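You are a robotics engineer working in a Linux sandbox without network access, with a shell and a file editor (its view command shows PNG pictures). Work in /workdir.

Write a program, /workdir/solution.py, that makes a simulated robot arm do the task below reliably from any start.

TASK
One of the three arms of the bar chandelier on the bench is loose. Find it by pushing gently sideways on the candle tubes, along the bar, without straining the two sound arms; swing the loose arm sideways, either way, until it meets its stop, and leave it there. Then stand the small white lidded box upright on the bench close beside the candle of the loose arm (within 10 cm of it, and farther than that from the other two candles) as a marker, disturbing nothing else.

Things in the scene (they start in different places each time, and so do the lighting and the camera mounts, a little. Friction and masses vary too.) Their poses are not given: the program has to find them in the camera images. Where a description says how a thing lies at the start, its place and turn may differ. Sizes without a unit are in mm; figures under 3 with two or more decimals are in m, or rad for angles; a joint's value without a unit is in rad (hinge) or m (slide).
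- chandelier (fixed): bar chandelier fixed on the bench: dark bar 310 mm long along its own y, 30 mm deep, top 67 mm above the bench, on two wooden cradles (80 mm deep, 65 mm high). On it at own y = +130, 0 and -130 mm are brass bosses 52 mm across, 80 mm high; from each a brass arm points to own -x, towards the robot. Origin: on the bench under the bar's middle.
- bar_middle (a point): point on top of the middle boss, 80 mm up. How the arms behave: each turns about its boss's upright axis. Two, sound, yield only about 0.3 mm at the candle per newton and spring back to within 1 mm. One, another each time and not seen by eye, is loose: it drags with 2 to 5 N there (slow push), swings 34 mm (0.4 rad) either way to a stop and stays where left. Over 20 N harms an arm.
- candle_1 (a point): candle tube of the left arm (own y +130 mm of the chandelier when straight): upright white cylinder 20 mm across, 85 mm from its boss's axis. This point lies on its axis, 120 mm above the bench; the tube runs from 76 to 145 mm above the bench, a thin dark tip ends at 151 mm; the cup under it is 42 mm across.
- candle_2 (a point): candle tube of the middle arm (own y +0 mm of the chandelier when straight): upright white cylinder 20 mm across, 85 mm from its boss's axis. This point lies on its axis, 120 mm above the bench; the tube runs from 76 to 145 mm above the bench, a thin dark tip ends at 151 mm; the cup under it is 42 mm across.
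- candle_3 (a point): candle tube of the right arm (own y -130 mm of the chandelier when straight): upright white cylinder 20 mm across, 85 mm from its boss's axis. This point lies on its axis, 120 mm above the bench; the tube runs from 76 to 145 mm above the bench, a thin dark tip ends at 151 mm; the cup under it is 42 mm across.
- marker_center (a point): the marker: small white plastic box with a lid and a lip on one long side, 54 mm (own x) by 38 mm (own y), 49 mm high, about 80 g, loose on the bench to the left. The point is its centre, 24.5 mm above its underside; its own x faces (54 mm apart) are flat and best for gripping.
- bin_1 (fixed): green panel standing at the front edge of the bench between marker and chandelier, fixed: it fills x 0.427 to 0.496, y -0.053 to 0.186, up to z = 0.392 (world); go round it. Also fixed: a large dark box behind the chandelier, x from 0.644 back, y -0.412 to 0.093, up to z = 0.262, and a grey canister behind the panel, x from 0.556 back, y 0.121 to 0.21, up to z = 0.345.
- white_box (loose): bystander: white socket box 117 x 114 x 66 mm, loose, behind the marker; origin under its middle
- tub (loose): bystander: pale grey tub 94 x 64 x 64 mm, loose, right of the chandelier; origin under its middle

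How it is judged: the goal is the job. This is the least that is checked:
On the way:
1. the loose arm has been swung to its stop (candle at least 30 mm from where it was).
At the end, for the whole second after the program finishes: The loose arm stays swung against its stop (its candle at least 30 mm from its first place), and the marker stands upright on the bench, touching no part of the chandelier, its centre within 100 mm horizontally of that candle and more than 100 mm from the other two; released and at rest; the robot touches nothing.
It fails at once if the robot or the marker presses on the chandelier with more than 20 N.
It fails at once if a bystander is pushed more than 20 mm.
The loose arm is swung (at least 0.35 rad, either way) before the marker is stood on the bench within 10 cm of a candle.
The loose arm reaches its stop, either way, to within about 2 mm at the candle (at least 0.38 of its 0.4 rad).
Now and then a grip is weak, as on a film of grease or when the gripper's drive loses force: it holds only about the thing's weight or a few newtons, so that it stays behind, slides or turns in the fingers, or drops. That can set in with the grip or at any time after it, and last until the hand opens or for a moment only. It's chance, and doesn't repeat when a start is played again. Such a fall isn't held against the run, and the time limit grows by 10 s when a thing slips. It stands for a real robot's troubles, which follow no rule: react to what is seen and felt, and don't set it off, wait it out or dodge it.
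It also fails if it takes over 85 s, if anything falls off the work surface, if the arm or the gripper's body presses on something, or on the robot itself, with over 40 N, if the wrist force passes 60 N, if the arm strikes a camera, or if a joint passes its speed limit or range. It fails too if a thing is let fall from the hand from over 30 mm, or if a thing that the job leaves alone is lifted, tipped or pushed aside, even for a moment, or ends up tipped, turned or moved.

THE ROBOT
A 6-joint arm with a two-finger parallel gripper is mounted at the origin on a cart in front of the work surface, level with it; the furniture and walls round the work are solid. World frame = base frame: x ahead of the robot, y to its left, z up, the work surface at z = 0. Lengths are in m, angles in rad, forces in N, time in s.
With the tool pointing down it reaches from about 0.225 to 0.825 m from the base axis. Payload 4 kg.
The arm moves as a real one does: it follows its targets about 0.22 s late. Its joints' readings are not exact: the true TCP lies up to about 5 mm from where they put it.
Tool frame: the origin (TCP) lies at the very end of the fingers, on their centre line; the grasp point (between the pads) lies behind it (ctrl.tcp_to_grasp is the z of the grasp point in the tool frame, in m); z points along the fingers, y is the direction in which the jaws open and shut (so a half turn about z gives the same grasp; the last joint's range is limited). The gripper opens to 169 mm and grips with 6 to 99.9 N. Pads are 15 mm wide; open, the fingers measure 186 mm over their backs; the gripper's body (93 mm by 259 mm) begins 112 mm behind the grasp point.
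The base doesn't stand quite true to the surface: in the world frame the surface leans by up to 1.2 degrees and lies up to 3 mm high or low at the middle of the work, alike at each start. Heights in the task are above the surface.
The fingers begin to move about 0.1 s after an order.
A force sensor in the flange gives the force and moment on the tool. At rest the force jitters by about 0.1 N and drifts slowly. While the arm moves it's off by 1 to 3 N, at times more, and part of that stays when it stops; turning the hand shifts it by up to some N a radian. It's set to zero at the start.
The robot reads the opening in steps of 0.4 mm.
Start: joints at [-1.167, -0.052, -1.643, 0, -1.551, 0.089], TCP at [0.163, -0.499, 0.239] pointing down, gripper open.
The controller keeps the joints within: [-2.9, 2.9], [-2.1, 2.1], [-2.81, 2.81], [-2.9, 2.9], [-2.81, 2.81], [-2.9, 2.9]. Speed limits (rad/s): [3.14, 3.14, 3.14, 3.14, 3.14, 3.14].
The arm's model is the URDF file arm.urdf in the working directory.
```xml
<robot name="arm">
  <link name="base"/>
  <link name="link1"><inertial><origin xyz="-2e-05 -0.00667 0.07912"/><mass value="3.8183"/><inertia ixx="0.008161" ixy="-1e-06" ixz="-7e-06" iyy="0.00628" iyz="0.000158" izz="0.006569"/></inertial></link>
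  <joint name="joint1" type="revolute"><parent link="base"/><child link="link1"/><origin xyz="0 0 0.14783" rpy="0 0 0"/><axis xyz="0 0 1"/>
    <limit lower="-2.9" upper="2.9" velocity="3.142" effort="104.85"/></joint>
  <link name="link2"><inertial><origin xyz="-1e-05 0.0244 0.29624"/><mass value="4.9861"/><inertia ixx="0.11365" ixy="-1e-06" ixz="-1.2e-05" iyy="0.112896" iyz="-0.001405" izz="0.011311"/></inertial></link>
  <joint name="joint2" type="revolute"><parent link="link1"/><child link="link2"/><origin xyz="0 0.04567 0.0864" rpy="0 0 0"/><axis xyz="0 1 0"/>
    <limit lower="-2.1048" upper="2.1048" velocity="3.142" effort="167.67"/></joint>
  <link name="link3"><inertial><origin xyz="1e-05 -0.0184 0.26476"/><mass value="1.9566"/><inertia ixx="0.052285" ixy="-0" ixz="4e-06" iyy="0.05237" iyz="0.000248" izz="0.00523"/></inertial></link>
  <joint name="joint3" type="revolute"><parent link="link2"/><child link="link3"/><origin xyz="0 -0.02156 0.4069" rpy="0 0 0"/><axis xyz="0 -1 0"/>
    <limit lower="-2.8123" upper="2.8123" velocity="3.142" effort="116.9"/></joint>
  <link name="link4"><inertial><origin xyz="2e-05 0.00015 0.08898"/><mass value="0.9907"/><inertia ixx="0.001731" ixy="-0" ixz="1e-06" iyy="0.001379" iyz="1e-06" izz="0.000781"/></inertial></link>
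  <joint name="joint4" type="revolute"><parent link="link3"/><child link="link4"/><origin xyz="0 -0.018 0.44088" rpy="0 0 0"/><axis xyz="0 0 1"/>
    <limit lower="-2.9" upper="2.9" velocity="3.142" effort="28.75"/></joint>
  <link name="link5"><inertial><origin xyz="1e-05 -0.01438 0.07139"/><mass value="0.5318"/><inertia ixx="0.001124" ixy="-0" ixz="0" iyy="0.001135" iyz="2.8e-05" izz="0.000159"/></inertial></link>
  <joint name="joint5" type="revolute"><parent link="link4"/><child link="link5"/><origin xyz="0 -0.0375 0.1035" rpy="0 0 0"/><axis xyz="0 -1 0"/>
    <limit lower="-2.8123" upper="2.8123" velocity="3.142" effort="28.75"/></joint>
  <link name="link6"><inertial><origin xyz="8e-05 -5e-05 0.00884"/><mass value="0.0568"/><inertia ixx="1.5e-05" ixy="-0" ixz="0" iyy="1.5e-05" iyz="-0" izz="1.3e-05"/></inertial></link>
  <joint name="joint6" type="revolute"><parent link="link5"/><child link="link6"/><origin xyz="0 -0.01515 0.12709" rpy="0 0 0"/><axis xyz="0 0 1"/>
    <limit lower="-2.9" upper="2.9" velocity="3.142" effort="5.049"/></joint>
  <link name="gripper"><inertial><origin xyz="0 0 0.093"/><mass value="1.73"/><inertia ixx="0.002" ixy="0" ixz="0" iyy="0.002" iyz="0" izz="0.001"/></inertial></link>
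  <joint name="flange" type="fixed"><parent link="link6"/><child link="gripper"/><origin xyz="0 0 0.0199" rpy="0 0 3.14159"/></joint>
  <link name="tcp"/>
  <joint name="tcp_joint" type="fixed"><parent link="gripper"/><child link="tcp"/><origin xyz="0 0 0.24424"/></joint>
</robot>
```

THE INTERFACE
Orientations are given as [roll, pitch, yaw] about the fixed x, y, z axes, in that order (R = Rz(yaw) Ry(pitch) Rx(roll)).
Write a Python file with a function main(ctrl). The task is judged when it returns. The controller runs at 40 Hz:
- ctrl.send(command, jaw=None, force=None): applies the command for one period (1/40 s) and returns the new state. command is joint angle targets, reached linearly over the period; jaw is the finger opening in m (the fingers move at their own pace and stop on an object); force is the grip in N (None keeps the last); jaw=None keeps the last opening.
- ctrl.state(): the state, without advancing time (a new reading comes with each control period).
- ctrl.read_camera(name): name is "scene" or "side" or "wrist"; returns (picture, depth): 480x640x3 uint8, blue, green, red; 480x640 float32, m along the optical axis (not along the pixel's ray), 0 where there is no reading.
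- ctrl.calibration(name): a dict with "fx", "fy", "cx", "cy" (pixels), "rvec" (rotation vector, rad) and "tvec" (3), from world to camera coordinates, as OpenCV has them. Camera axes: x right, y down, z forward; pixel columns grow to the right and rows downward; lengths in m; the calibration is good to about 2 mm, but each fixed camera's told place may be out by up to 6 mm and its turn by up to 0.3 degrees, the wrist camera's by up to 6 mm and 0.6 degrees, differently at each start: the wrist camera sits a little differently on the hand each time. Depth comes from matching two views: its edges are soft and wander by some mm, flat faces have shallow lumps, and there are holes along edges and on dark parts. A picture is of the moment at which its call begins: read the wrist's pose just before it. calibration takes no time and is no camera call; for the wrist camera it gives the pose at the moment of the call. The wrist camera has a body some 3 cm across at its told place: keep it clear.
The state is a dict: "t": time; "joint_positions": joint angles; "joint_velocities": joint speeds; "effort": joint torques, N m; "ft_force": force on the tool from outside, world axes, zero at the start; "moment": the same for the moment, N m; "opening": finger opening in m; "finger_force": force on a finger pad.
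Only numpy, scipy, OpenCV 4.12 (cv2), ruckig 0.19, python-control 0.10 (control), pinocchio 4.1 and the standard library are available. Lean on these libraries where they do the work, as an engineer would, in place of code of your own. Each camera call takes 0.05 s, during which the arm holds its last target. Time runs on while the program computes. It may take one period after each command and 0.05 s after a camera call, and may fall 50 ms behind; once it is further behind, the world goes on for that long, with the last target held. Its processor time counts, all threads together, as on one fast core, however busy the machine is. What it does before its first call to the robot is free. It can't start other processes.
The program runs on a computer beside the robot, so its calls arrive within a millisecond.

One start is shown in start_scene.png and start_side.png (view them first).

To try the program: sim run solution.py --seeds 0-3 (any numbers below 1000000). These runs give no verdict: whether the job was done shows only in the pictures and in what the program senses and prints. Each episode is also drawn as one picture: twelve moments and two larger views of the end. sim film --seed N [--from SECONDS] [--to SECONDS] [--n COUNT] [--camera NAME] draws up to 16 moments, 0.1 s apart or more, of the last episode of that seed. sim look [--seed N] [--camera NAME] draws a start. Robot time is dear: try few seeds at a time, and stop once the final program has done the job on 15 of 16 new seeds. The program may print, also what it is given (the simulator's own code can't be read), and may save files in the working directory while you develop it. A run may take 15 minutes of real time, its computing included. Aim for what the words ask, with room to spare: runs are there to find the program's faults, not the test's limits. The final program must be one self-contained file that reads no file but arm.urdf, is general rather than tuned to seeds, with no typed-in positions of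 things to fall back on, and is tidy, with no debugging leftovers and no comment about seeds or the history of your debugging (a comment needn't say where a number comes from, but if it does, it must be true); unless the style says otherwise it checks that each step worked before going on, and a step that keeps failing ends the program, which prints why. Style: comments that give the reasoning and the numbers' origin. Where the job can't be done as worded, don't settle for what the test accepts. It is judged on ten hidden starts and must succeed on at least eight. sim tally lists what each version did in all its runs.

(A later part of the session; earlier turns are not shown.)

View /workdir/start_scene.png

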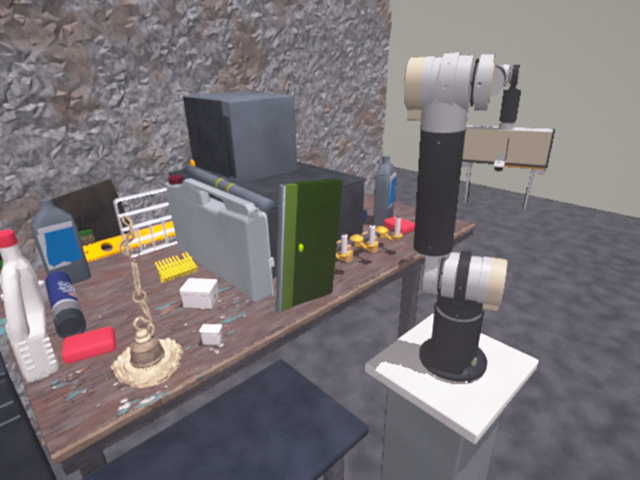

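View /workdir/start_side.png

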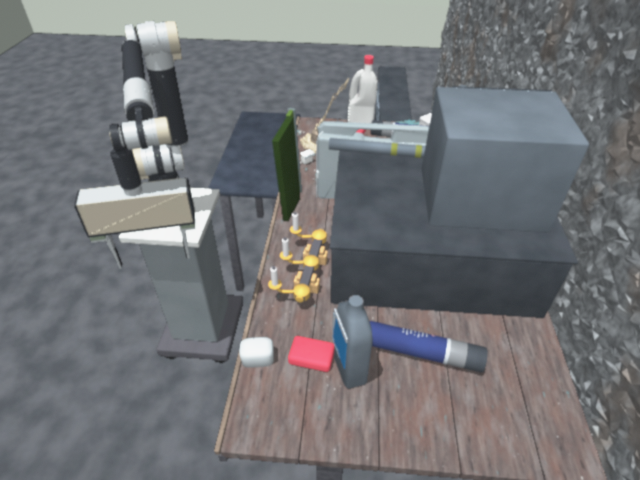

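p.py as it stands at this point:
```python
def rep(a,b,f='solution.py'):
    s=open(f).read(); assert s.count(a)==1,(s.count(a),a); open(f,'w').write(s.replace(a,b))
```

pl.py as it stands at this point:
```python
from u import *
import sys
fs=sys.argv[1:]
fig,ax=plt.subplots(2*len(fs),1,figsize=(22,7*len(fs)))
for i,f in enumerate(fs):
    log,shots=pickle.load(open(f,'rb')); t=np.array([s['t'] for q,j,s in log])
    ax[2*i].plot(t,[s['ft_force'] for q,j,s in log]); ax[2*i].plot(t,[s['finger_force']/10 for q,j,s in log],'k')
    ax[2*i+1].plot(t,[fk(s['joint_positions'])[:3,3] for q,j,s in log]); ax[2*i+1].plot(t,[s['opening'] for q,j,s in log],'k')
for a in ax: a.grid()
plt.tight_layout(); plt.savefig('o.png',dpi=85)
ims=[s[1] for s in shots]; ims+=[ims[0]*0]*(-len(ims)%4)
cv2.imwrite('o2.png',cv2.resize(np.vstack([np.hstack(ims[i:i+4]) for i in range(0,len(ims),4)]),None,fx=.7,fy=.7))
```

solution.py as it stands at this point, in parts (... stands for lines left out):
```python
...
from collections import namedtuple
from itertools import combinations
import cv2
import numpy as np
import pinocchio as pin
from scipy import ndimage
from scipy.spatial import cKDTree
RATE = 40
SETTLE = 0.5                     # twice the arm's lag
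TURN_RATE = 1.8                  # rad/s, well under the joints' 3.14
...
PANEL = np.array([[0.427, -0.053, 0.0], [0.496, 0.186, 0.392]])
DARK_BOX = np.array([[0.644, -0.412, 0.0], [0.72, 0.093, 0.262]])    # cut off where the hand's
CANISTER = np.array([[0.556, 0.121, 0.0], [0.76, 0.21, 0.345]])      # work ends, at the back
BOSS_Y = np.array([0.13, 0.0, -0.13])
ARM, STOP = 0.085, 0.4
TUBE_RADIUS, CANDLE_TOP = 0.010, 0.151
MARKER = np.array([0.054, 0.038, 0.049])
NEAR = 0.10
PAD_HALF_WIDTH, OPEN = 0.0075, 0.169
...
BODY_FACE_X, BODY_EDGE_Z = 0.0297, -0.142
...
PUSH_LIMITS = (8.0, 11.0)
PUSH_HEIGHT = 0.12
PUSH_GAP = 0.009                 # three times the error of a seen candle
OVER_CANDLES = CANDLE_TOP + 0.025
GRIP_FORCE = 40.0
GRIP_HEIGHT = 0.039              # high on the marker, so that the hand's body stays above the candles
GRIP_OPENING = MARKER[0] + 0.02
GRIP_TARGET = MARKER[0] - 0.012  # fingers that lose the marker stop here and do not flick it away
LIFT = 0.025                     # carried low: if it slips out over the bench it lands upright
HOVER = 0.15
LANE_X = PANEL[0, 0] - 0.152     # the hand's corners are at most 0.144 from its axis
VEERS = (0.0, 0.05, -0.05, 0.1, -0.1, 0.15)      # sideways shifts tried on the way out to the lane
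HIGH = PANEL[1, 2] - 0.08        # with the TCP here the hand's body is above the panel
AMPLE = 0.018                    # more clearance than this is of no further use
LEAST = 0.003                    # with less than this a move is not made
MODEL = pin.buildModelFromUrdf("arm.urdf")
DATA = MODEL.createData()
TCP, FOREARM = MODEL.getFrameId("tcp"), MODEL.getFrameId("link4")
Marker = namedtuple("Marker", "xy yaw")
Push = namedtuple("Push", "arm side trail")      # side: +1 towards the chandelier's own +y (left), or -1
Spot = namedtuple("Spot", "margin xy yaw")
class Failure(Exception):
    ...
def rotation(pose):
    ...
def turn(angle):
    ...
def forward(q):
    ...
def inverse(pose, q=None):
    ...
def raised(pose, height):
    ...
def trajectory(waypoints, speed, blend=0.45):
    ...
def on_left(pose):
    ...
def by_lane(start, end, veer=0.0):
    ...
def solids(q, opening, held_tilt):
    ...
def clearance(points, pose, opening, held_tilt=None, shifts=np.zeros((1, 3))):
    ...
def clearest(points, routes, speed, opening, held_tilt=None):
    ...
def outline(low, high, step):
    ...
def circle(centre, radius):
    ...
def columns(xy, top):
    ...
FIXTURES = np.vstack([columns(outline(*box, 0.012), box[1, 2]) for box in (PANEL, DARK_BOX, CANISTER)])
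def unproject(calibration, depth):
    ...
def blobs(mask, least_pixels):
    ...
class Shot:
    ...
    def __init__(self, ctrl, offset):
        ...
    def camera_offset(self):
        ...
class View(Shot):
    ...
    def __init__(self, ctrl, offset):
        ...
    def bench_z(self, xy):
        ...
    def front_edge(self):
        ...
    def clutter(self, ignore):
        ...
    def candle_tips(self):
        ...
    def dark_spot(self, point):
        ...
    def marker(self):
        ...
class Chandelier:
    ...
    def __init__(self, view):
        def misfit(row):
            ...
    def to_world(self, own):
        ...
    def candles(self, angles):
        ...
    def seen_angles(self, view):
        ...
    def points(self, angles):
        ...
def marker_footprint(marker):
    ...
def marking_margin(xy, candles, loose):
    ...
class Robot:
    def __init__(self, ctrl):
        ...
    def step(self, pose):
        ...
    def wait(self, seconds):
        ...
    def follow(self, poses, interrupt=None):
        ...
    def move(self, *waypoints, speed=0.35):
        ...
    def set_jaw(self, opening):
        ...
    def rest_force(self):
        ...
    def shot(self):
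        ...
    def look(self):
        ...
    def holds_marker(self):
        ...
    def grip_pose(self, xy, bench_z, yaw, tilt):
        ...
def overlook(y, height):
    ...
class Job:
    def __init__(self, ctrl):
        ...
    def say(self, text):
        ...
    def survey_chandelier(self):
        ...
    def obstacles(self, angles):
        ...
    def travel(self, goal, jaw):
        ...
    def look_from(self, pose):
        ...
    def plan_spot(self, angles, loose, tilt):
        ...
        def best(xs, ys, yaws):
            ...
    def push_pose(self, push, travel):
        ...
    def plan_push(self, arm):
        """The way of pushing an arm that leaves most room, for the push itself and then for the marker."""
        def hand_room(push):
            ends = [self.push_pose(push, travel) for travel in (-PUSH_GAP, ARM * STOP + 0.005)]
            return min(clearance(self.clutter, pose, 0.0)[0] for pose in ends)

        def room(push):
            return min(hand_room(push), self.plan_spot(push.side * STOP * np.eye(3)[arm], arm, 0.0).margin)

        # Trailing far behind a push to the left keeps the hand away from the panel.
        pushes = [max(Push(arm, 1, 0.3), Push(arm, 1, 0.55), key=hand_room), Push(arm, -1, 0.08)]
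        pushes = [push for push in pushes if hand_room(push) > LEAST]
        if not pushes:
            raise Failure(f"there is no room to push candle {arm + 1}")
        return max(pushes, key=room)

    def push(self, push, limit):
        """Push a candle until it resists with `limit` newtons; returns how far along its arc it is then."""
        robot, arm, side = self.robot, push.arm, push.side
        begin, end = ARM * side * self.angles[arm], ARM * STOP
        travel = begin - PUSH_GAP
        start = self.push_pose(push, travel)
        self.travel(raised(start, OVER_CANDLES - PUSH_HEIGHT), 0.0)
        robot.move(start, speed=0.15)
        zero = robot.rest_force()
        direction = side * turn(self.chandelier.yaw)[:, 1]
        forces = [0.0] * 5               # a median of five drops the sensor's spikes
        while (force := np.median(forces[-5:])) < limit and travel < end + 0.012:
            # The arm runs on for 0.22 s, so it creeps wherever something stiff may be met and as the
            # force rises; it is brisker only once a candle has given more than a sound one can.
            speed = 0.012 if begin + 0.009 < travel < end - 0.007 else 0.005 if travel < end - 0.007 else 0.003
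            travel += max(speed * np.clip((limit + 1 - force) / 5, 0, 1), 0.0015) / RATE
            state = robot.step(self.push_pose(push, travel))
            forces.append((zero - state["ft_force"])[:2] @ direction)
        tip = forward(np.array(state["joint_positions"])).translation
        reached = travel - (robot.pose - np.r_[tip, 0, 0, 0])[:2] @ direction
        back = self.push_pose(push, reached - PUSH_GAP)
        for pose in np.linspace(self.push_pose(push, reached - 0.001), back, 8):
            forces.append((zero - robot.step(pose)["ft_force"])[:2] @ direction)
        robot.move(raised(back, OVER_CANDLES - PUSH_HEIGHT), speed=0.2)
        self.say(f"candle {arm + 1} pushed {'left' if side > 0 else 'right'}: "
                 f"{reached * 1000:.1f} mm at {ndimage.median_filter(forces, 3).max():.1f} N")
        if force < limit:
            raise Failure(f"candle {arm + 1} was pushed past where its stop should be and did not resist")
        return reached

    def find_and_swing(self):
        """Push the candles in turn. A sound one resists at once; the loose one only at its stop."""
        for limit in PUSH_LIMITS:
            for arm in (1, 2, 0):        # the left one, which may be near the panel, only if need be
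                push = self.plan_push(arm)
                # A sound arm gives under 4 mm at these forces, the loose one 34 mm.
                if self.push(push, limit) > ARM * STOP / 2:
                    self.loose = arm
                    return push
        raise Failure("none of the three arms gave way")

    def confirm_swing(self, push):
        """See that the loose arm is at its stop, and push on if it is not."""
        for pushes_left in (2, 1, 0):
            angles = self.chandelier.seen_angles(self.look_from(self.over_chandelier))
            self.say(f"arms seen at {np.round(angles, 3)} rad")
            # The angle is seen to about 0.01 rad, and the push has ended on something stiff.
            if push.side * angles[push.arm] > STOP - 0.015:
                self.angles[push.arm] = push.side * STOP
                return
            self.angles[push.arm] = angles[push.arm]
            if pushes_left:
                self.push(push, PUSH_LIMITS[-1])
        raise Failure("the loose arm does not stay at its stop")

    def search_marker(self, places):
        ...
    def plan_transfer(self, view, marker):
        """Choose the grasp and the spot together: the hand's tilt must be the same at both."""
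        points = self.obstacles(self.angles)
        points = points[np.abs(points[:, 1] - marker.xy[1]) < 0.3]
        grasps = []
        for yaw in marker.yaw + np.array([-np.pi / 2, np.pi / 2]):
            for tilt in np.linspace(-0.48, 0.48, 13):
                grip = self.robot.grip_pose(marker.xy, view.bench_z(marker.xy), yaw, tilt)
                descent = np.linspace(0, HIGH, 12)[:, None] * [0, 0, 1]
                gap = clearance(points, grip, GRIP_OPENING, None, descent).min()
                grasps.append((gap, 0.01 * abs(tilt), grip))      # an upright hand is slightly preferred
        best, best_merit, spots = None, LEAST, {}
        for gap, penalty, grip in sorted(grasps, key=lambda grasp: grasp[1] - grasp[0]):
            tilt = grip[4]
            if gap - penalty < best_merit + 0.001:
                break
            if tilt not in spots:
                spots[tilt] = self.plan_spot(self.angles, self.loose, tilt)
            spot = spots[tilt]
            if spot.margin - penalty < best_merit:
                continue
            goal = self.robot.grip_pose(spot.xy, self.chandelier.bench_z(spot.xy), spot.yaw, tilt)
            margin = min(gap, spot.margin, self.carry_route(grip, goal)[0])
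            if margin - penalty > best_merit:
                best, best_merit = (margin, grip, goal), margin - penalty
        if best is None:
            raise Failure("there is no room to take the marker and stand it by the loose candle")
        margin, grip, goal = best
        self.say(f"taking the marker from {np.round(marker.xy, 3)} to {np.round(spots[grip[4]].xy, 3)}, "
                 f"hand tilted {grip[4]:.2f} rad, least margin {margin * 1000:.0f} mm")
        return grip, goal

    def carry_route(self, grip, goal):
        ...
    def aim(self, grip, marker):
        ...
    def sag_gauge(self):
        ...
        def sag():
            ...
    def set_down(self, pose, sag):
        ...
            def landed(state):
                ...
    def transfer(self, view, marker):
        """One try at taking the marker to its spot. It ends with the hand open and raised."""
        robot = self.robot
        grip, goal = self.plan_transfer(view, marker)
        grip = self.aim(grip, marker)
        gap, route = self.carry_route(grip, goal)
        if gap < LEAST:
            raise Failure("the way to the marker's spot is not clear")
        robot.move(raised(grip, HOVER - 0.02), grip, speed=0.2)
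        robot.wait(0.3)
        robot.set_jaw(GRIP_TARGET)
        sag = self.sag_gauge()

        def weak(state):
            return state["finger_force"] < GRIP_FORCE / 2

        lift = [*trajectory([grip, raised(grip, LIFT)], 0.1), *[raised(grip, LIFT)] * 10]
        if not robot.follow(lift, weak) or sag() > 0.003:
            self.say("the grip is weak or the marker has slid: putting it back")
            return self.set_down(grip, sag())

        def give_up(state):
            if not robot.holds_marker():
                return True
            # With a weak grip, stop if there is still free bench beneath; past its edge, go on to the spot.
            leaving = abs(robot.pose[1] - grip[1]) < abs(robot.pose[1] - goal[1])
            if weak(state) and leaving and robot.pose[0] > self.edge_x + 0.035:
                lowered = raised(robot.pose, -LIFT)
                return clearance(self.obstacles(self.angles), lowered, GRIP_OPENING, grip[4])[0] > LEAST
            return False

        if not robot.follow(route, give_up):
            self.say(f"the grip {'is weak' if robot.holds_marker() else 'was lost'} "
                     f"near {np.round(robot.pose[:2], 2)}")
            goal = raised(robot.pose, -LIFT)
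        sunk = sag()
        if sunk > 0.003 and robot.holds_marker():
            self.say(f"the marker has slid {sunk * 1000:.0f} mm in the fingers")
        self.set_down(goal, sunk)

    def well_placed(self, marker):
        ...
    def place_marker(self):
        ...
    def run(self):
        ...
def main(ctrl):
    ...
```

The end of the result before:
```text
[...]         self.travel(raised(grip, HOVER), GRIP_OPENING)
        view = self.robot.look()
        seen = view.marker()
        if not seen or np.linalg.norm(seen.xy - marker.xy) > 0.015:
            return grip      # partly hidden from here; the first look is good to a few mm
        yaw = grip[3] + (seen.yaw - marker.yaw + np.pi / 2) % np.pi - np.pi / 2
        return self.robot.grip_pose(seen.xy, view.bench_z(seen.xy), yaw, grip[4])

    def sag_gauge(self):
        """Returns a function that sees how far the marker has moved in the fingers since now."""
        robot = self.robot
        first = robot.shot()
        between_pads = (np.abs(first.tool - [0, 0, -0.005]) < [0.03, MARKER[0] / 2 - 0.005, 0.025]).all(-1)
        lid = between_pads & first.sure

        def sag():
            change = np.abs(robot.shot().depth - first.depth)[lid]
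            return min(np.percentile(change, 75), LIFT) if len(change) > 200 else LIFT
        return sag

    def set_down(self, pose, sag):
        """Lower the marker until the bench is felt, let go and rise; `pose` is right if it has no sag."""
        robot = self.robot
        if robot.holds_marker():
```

```bash
cd /workdir; python3 - <<'E'
from p import rep
rep('''        if force < limit:
            raise Failure(f"candle {arm + 1} was pushed past where its stop should be and did not resist")
''','')
rep("reached = travel - (robot.pose - np.r_[tip, 0, 0, 0])[:2] @ direction","reached = travel - (robot.pose[:2] - tip[:2]) @ direction")
rep("# The angle is seen to about 0.01 rad, and the push has ended on something stiff.","# The angle is seen to about 0.01 rad.")
s=open('solution.py').read()
s=s.replace("max(Push(arm, 1, 0.3), Push(arm, 1, 0.55), key=hand_room), Push(arm, -1, 0.08)","Push(arm,1,.55)").replace("for arm in (1, 2, 0)","for arm in (0,1,2)").replace("np.linspace(-0.48, 0.48, 13)","[.48]")
s=s.replace('''            return state["finger_force"] < GRIP_FORCE / 2
''','''            return state["finger_force"] < GRIP_FORCE / 2 or (len(N)==1 and robot.pose[2]>grip[2]+.012) or (len(N)==2 and robot.pose[0]<grip[0]-.01)
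''').replace("        sag = self.sag_gauge()\n","        sag = self.sag_gauge(); N.append(1)\n").replace("RATE = 40\n","RATE = 40\nN=[]\n")
open('dev.py','w').write(s+open('tail.py').read())
E
sim run dev.py --seeds 2; python3 pl.py $(ls -t logs/*.pkl | head -1)
```

View /workdir/o.png

View /workdir/o2.png

```text
seed 2: ran (58.24 s, 0.69 s of it while the program computed)
  peaks (forces smoothed over 0.04 s; joint_speed as a share of its limit): {'wrist_N': 9.81, 'joint_speed': 0.71}
  printed:
      3.3 s  chandelier at [ 0.574 -0.363], turned -0.09 rad
     18.3 s  candle 1 pushed left: 40.1 mm at 8.2 N
     21.5 s  arms seen at [ 0.405 -0.001  0.   ] rad
     25.2 s  taking the marker from [0.54  0.278] to [ 0.452 -0.212], hand tilted 0.48 rad, least margin 18 mm
     29.8 s  the grip is weak or the marker has slid: putting it back
     34.4 s  marker at [0.541 0.279]: 432 mm from the chandelier, [474. 637. 767.] mm from the candles
     34.5 s  taking the marker from [0.541 0.279] to [ 0.452 -0.212], hand tilted 0.48 rad, least margin 18 mm
     39.1 s  the grip is weak near [0.53 0.27]
     43.8 s  marker at [0.53  0.279]: 431 mm from the chandelier, [473. 636. 766.] mm from the candles
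     44.0 s  taking the marker from [0.53  0.279] to [ 0.452 -0.212], hand tilted 0.48 rad, least margin 18 mm
     56.9 s  marker at [ 0.453 -0.212]: 20 mm from the chandelier, [ 60. 149. 275.] mm from the candles
     56.9 s  done: the arm of candle 1 is the loose one
    logs/5773600456.pkl
seed 2 drawn, picture: /workdir/pics/film_26_2.png
1 run
```

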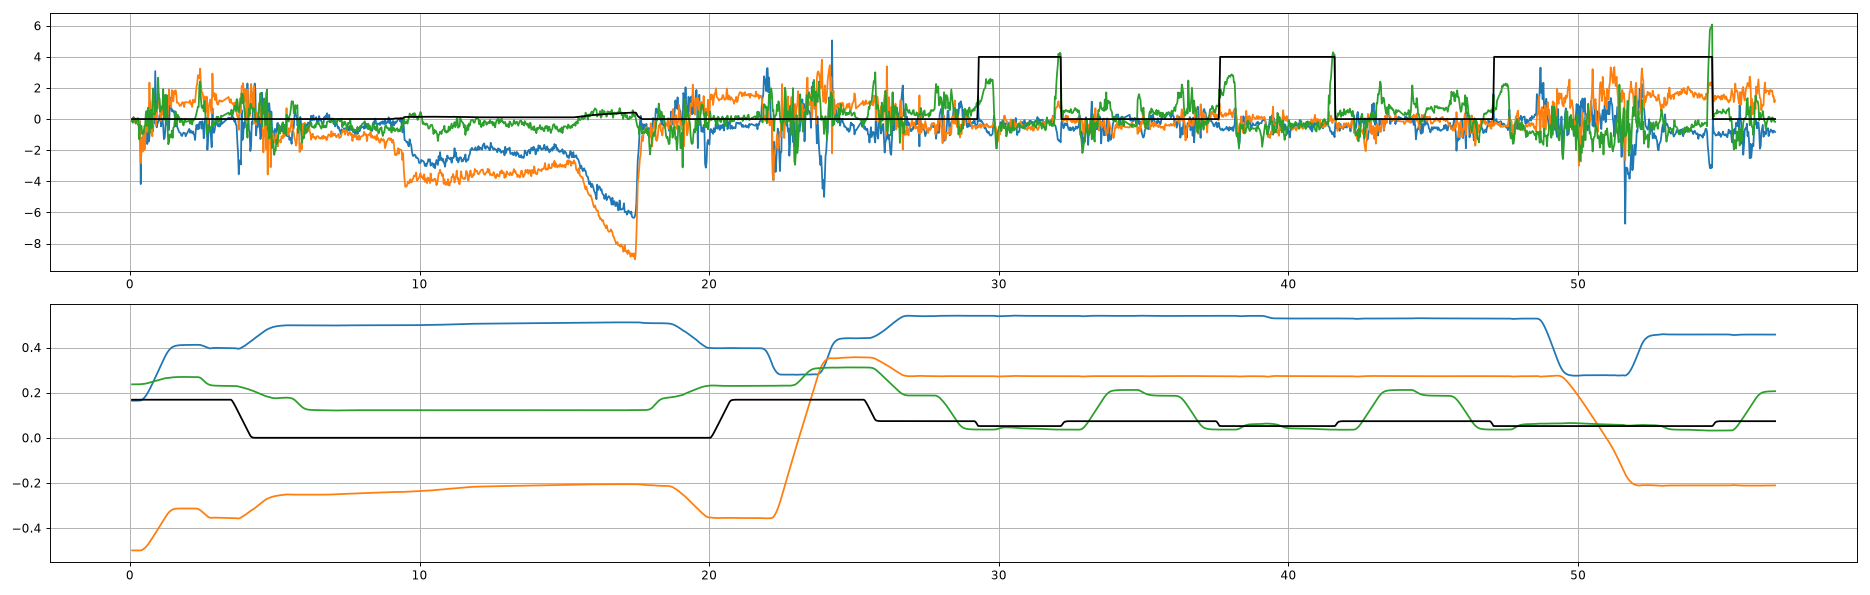

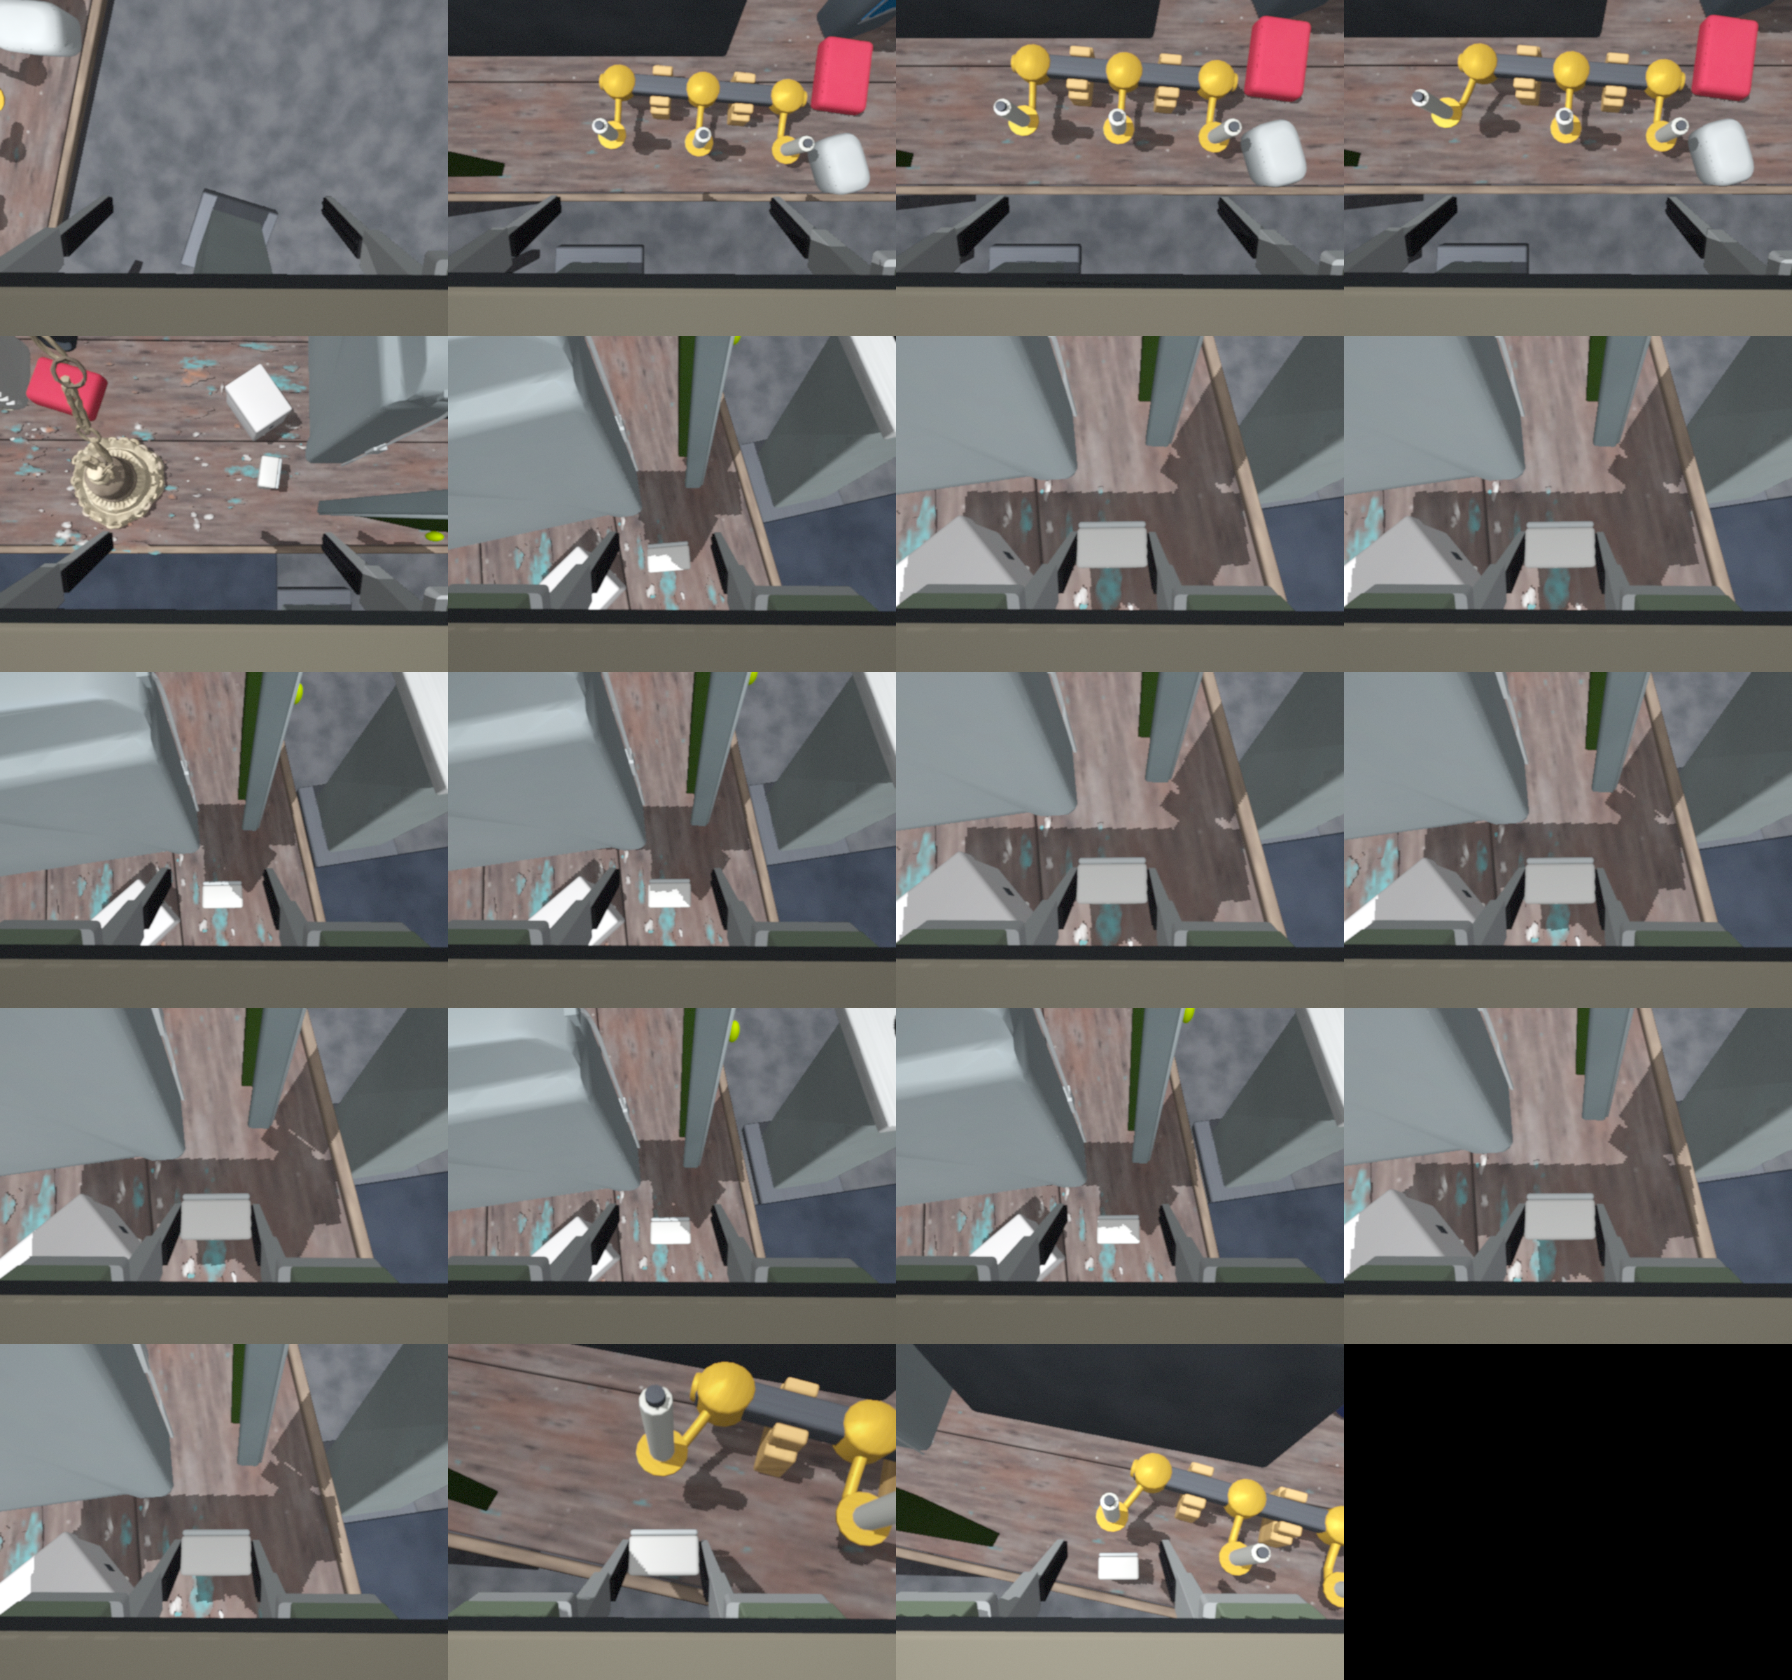

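```bash
cd /workdir; python3 -m pyflakes solution.py 2>/dev/null; awk 'length>120' solution.py; sim run solution.py --seeds 100-107
```

```text
seed 100: ran (43.33 s, 0.38 s of it while the program computed)
  peaks (forces smoothed over 0.04 s; joint_speed as a share of its limit): {'wrist_N': 9.17, 'joint_speed': 0.71}
  printed:
      3.3 s  chandelier at [ 0.582 -0.388], turned -0.23 rad
     18.2 s  candle 2 pushed left: 38.5 mm at 8.3 N
     21.4 s  arms seen at [ 0.003  0.405 -0.001] rad
     25.1 s  taking the marker from [0.455 0.274] to [ 0.451 -0.378], hand tilted -0.16 rad, least margin 18 mm
     39.3 s  marker at [ 0.452 -0.378]: 19 mm from the chandelier, [156.  73. 119.] mm from the candles
     42.0 s  arms seen at [ 0.004  0.406 -0.001] rad
     42.0 s  done: the arm of candle 2 is the loose one
seed 101: ran (24.77 s, 0.28 s of it while the program computed)
  peaks (forces smoothed over 0.04 s; joint_speed as a share of its limit): {'wrist_N': 9.12, 'joint_speed': 0.63}
  printed:
      3.4 s  chandelier at [ 0.576 -0.205], turned 0.05 rad
     17.0 s  candle 2 pushed left: 36.1 mm at 8.3 N
     20.1 s  arms seen at [-0.001  0.403 -0.003] rad
     23.5 s  taking the marker from [0.516 0.233] to [ 0.437 -0.194], hand tilted 0.40 rad, least margin 17 mm
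    Stopped: there is no clear way to [0.518 0.229 0.184].
seed 102: ran (47.5 s, 0.33 s of it while the program computed)
  peaks (forces smoothed over 0.04 s; joint_speed as a share of its limit): {'wrist_N': 8.91, 'joint_speed': 0.63}
  printed:
      3.1 s  chandelier at [ 0.592 -0.288], turned -0.03 rad
     11.2 s  candle 2 pushed left: 4.0 mm at 8.3 N
     24.9 s  candle 3 pushed left: 37.8 mm at 8.1 N
     27.9 s  arms seen at [0.002 0.009 0.403] rad
     31.4 s  taking the marker from [0.562 0.393] to [ 0.453 -0.396], hand tilted 0.00 rad, least margin 18 mm
     46.2 s  marker at [ 0.453 -0.397]: 20 mm from the chandelier, [248. 123.  59.] mm from the candles
     46.2 s  done: the arm of candle 3 is the loose one
seed 103: ran (39.18 s, 0.38 s of it while the program computed)
  peaks (forces smoothed over 0.04 s; joint_speed as a share of its limit): {'wrist_N': 10.55, 'joint_speed': 0.62}
  printed:
      3.3 s  chandelier at [ 0.57  -0.215], turned 0.13 rad
     10.4 s  candle 2 pushed right: 2.1 mm at 8.5 N
     17.2 s  candle 3 pushed left: 2.3 mm at 8.1 N
     31.2 s  candle 1 pushed left: 38.7 mm at 8.3 N
     34.6 s  arms seen at [ 0.401 -0.007  0.008] rad
    Stopped: there is no room to take the marker and stand it by the loose candle.
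seed 104: ran (47.01 s, 0.38 s of it while the program computed)
  peaks (forces smoothed over 0.04 s; joint_speed as a share of its limit): {'wrist_N': 8.92, 'joint_speed': 0.65}
  printed:
      3.3 s  chandelier at [ 0.604 -0.281], turned -0.05 rad
     17.3 s  candle 2 pushed left: 37.6 mm at 8.1 N
     20.4 s  arms seen at [0.001 0.402 0.   ] rad
     23.8 s  taking the marker from [0.55  0.415] to [ 0.458 -0.243], hand tilted -0.08 rad, least margin 18 mm
     28.3 s  the grip is weak or the marker has slid: putting it back
     32.3 s  marker at [0.551 0.413]: 519 mm from the chandelier, [560. 657. 820.] mm from the candles
     32.4 s  taking the marker from [0.551 0.413] to [ 0.458 -0.243], hand tilted -0.08 rad, least margin 18 mm
     45.7 s  marker at [ 0.458 -0.243]: 29 mm from the chandelier, [118.  69. 171.] mm from the candles
     45.7 s  done: the arm of candle 2 is the loose one
seed 105: ran (39.58 s, 0.38 s of it while the program computed)
  peaks (forces smoothed over 0.04 s; joint_speed as a share of its limit): {'wrist_N': 9.61, 'joint_speed': 0.67}
  printed:
      3.3 s  chandelier at [ 0.584 -0.347], turned -0.17 rad
     17.3 s  candle 2 pushed left: 36.5 mm at 8.2 N
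     20.4 s  arms seen at [-0.     0.404  0.001] rad
     24.0 s  taking the marker from [0.517 0.311] to [ 0.453 -0.304], hand tilted 0.00 rad, least margin 18 mm
     38.2 s  marker at [ 0.452 -0.304]: 21 mm from the chandelier, [122.  60. 158.] mm from the candles
     38.3 s  done: the arm of candle 2 is the loose one
seed 106: ran (53.25 s, 0.42 s of it while the program computed)
  peaks (forces smoothed over 0.04 s; joint_speed as a share of its limit): {'wrist_N': 9.28, 'joint_speed': 0.65}
  printed:
      3.2 s  chandelier at [ 0.579 -0.346], turned -0.10 rad
     10.8 s  candle 2 pushed left: 2.4 mm at 8.2 N
     17.4 s  candle 3 pushed left: 1.8 mm at 8.2 N
     31.3 s  candle 1 pushed left: 37.4 mm at 8.1 N
     34.5 s  arms seen at [0.4   0.005 0.01 ] rad
     38.0 s  taking the marker from [0.55 0.28] to [ 0.456 -0.186], hand tilted 0.24 rad, least margin 18 mm
     52.0 s  marker at [ 0.457 -0.185]: 20 mm from the chandelier, [ 62. 158. 284.] mm from the candles
     52.0 s  done: the arm of candle 1 is the loose one
seed 107: ran (46.72 s, 0.39 s of it while the program computed)
  peaks (forces smoothed over 0.04 s; joint_speed as a share of its limit): {'wrist_N': 9.92, 'joint_speed': 0.64}
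  printed:
      3.4 s  chandelier at [ 0.588 -0.202], turned 0.08 rad
     17.0 s  candle 2 pushed left: 35.6 mm at 8.2 N
     20.2 s  arms seen at [-0.001  0.403  0.002] rad
     23.5 s  taking the marker from [0.522 0.279] to [ 0.452 -0.203], hand tilted 0.16 rad, least margin 18 mm
     28.1 s  the grip is weak or the marker has slid: putting it back
     32.4 s  marker at [0.523 0.273]: 295 mm from the chandelier, [354. 449. 612.] mm from the candles
     32.4 s  taking the marker from [0.523 0.273] to [ 0.452 -0.203], hand tilted 0.24 rad, least margin 18 mm
     45.4 s  marker at [ 0.453 -0.202]: 18 mm from the chandelier, [129.  60. 149.] mm from the candles
     45.4 s  done: the arm of candle 2 is the loose one
seed 100 drawn, picture: /workdir/pics/film_34_100.png
seed 101 drawn, picture: /workdir/pics/film_34_101.png
seed 102 drawn, picture: /workdir/pics/film_34_102.png
seed 103 drawn, picture: /workdir/pics/film_34_103.png
seed 104 drawn, picture: /workdir/pics/film_34_104.png
seed 105 drawn, picture: /workdir/pics/film_34_105.png
seed 106 drawn, picture: /workdir/pics/film_34_106.png
seed 107 drawn, picture: /workdir/pics/film_34_107.png
8 run
```

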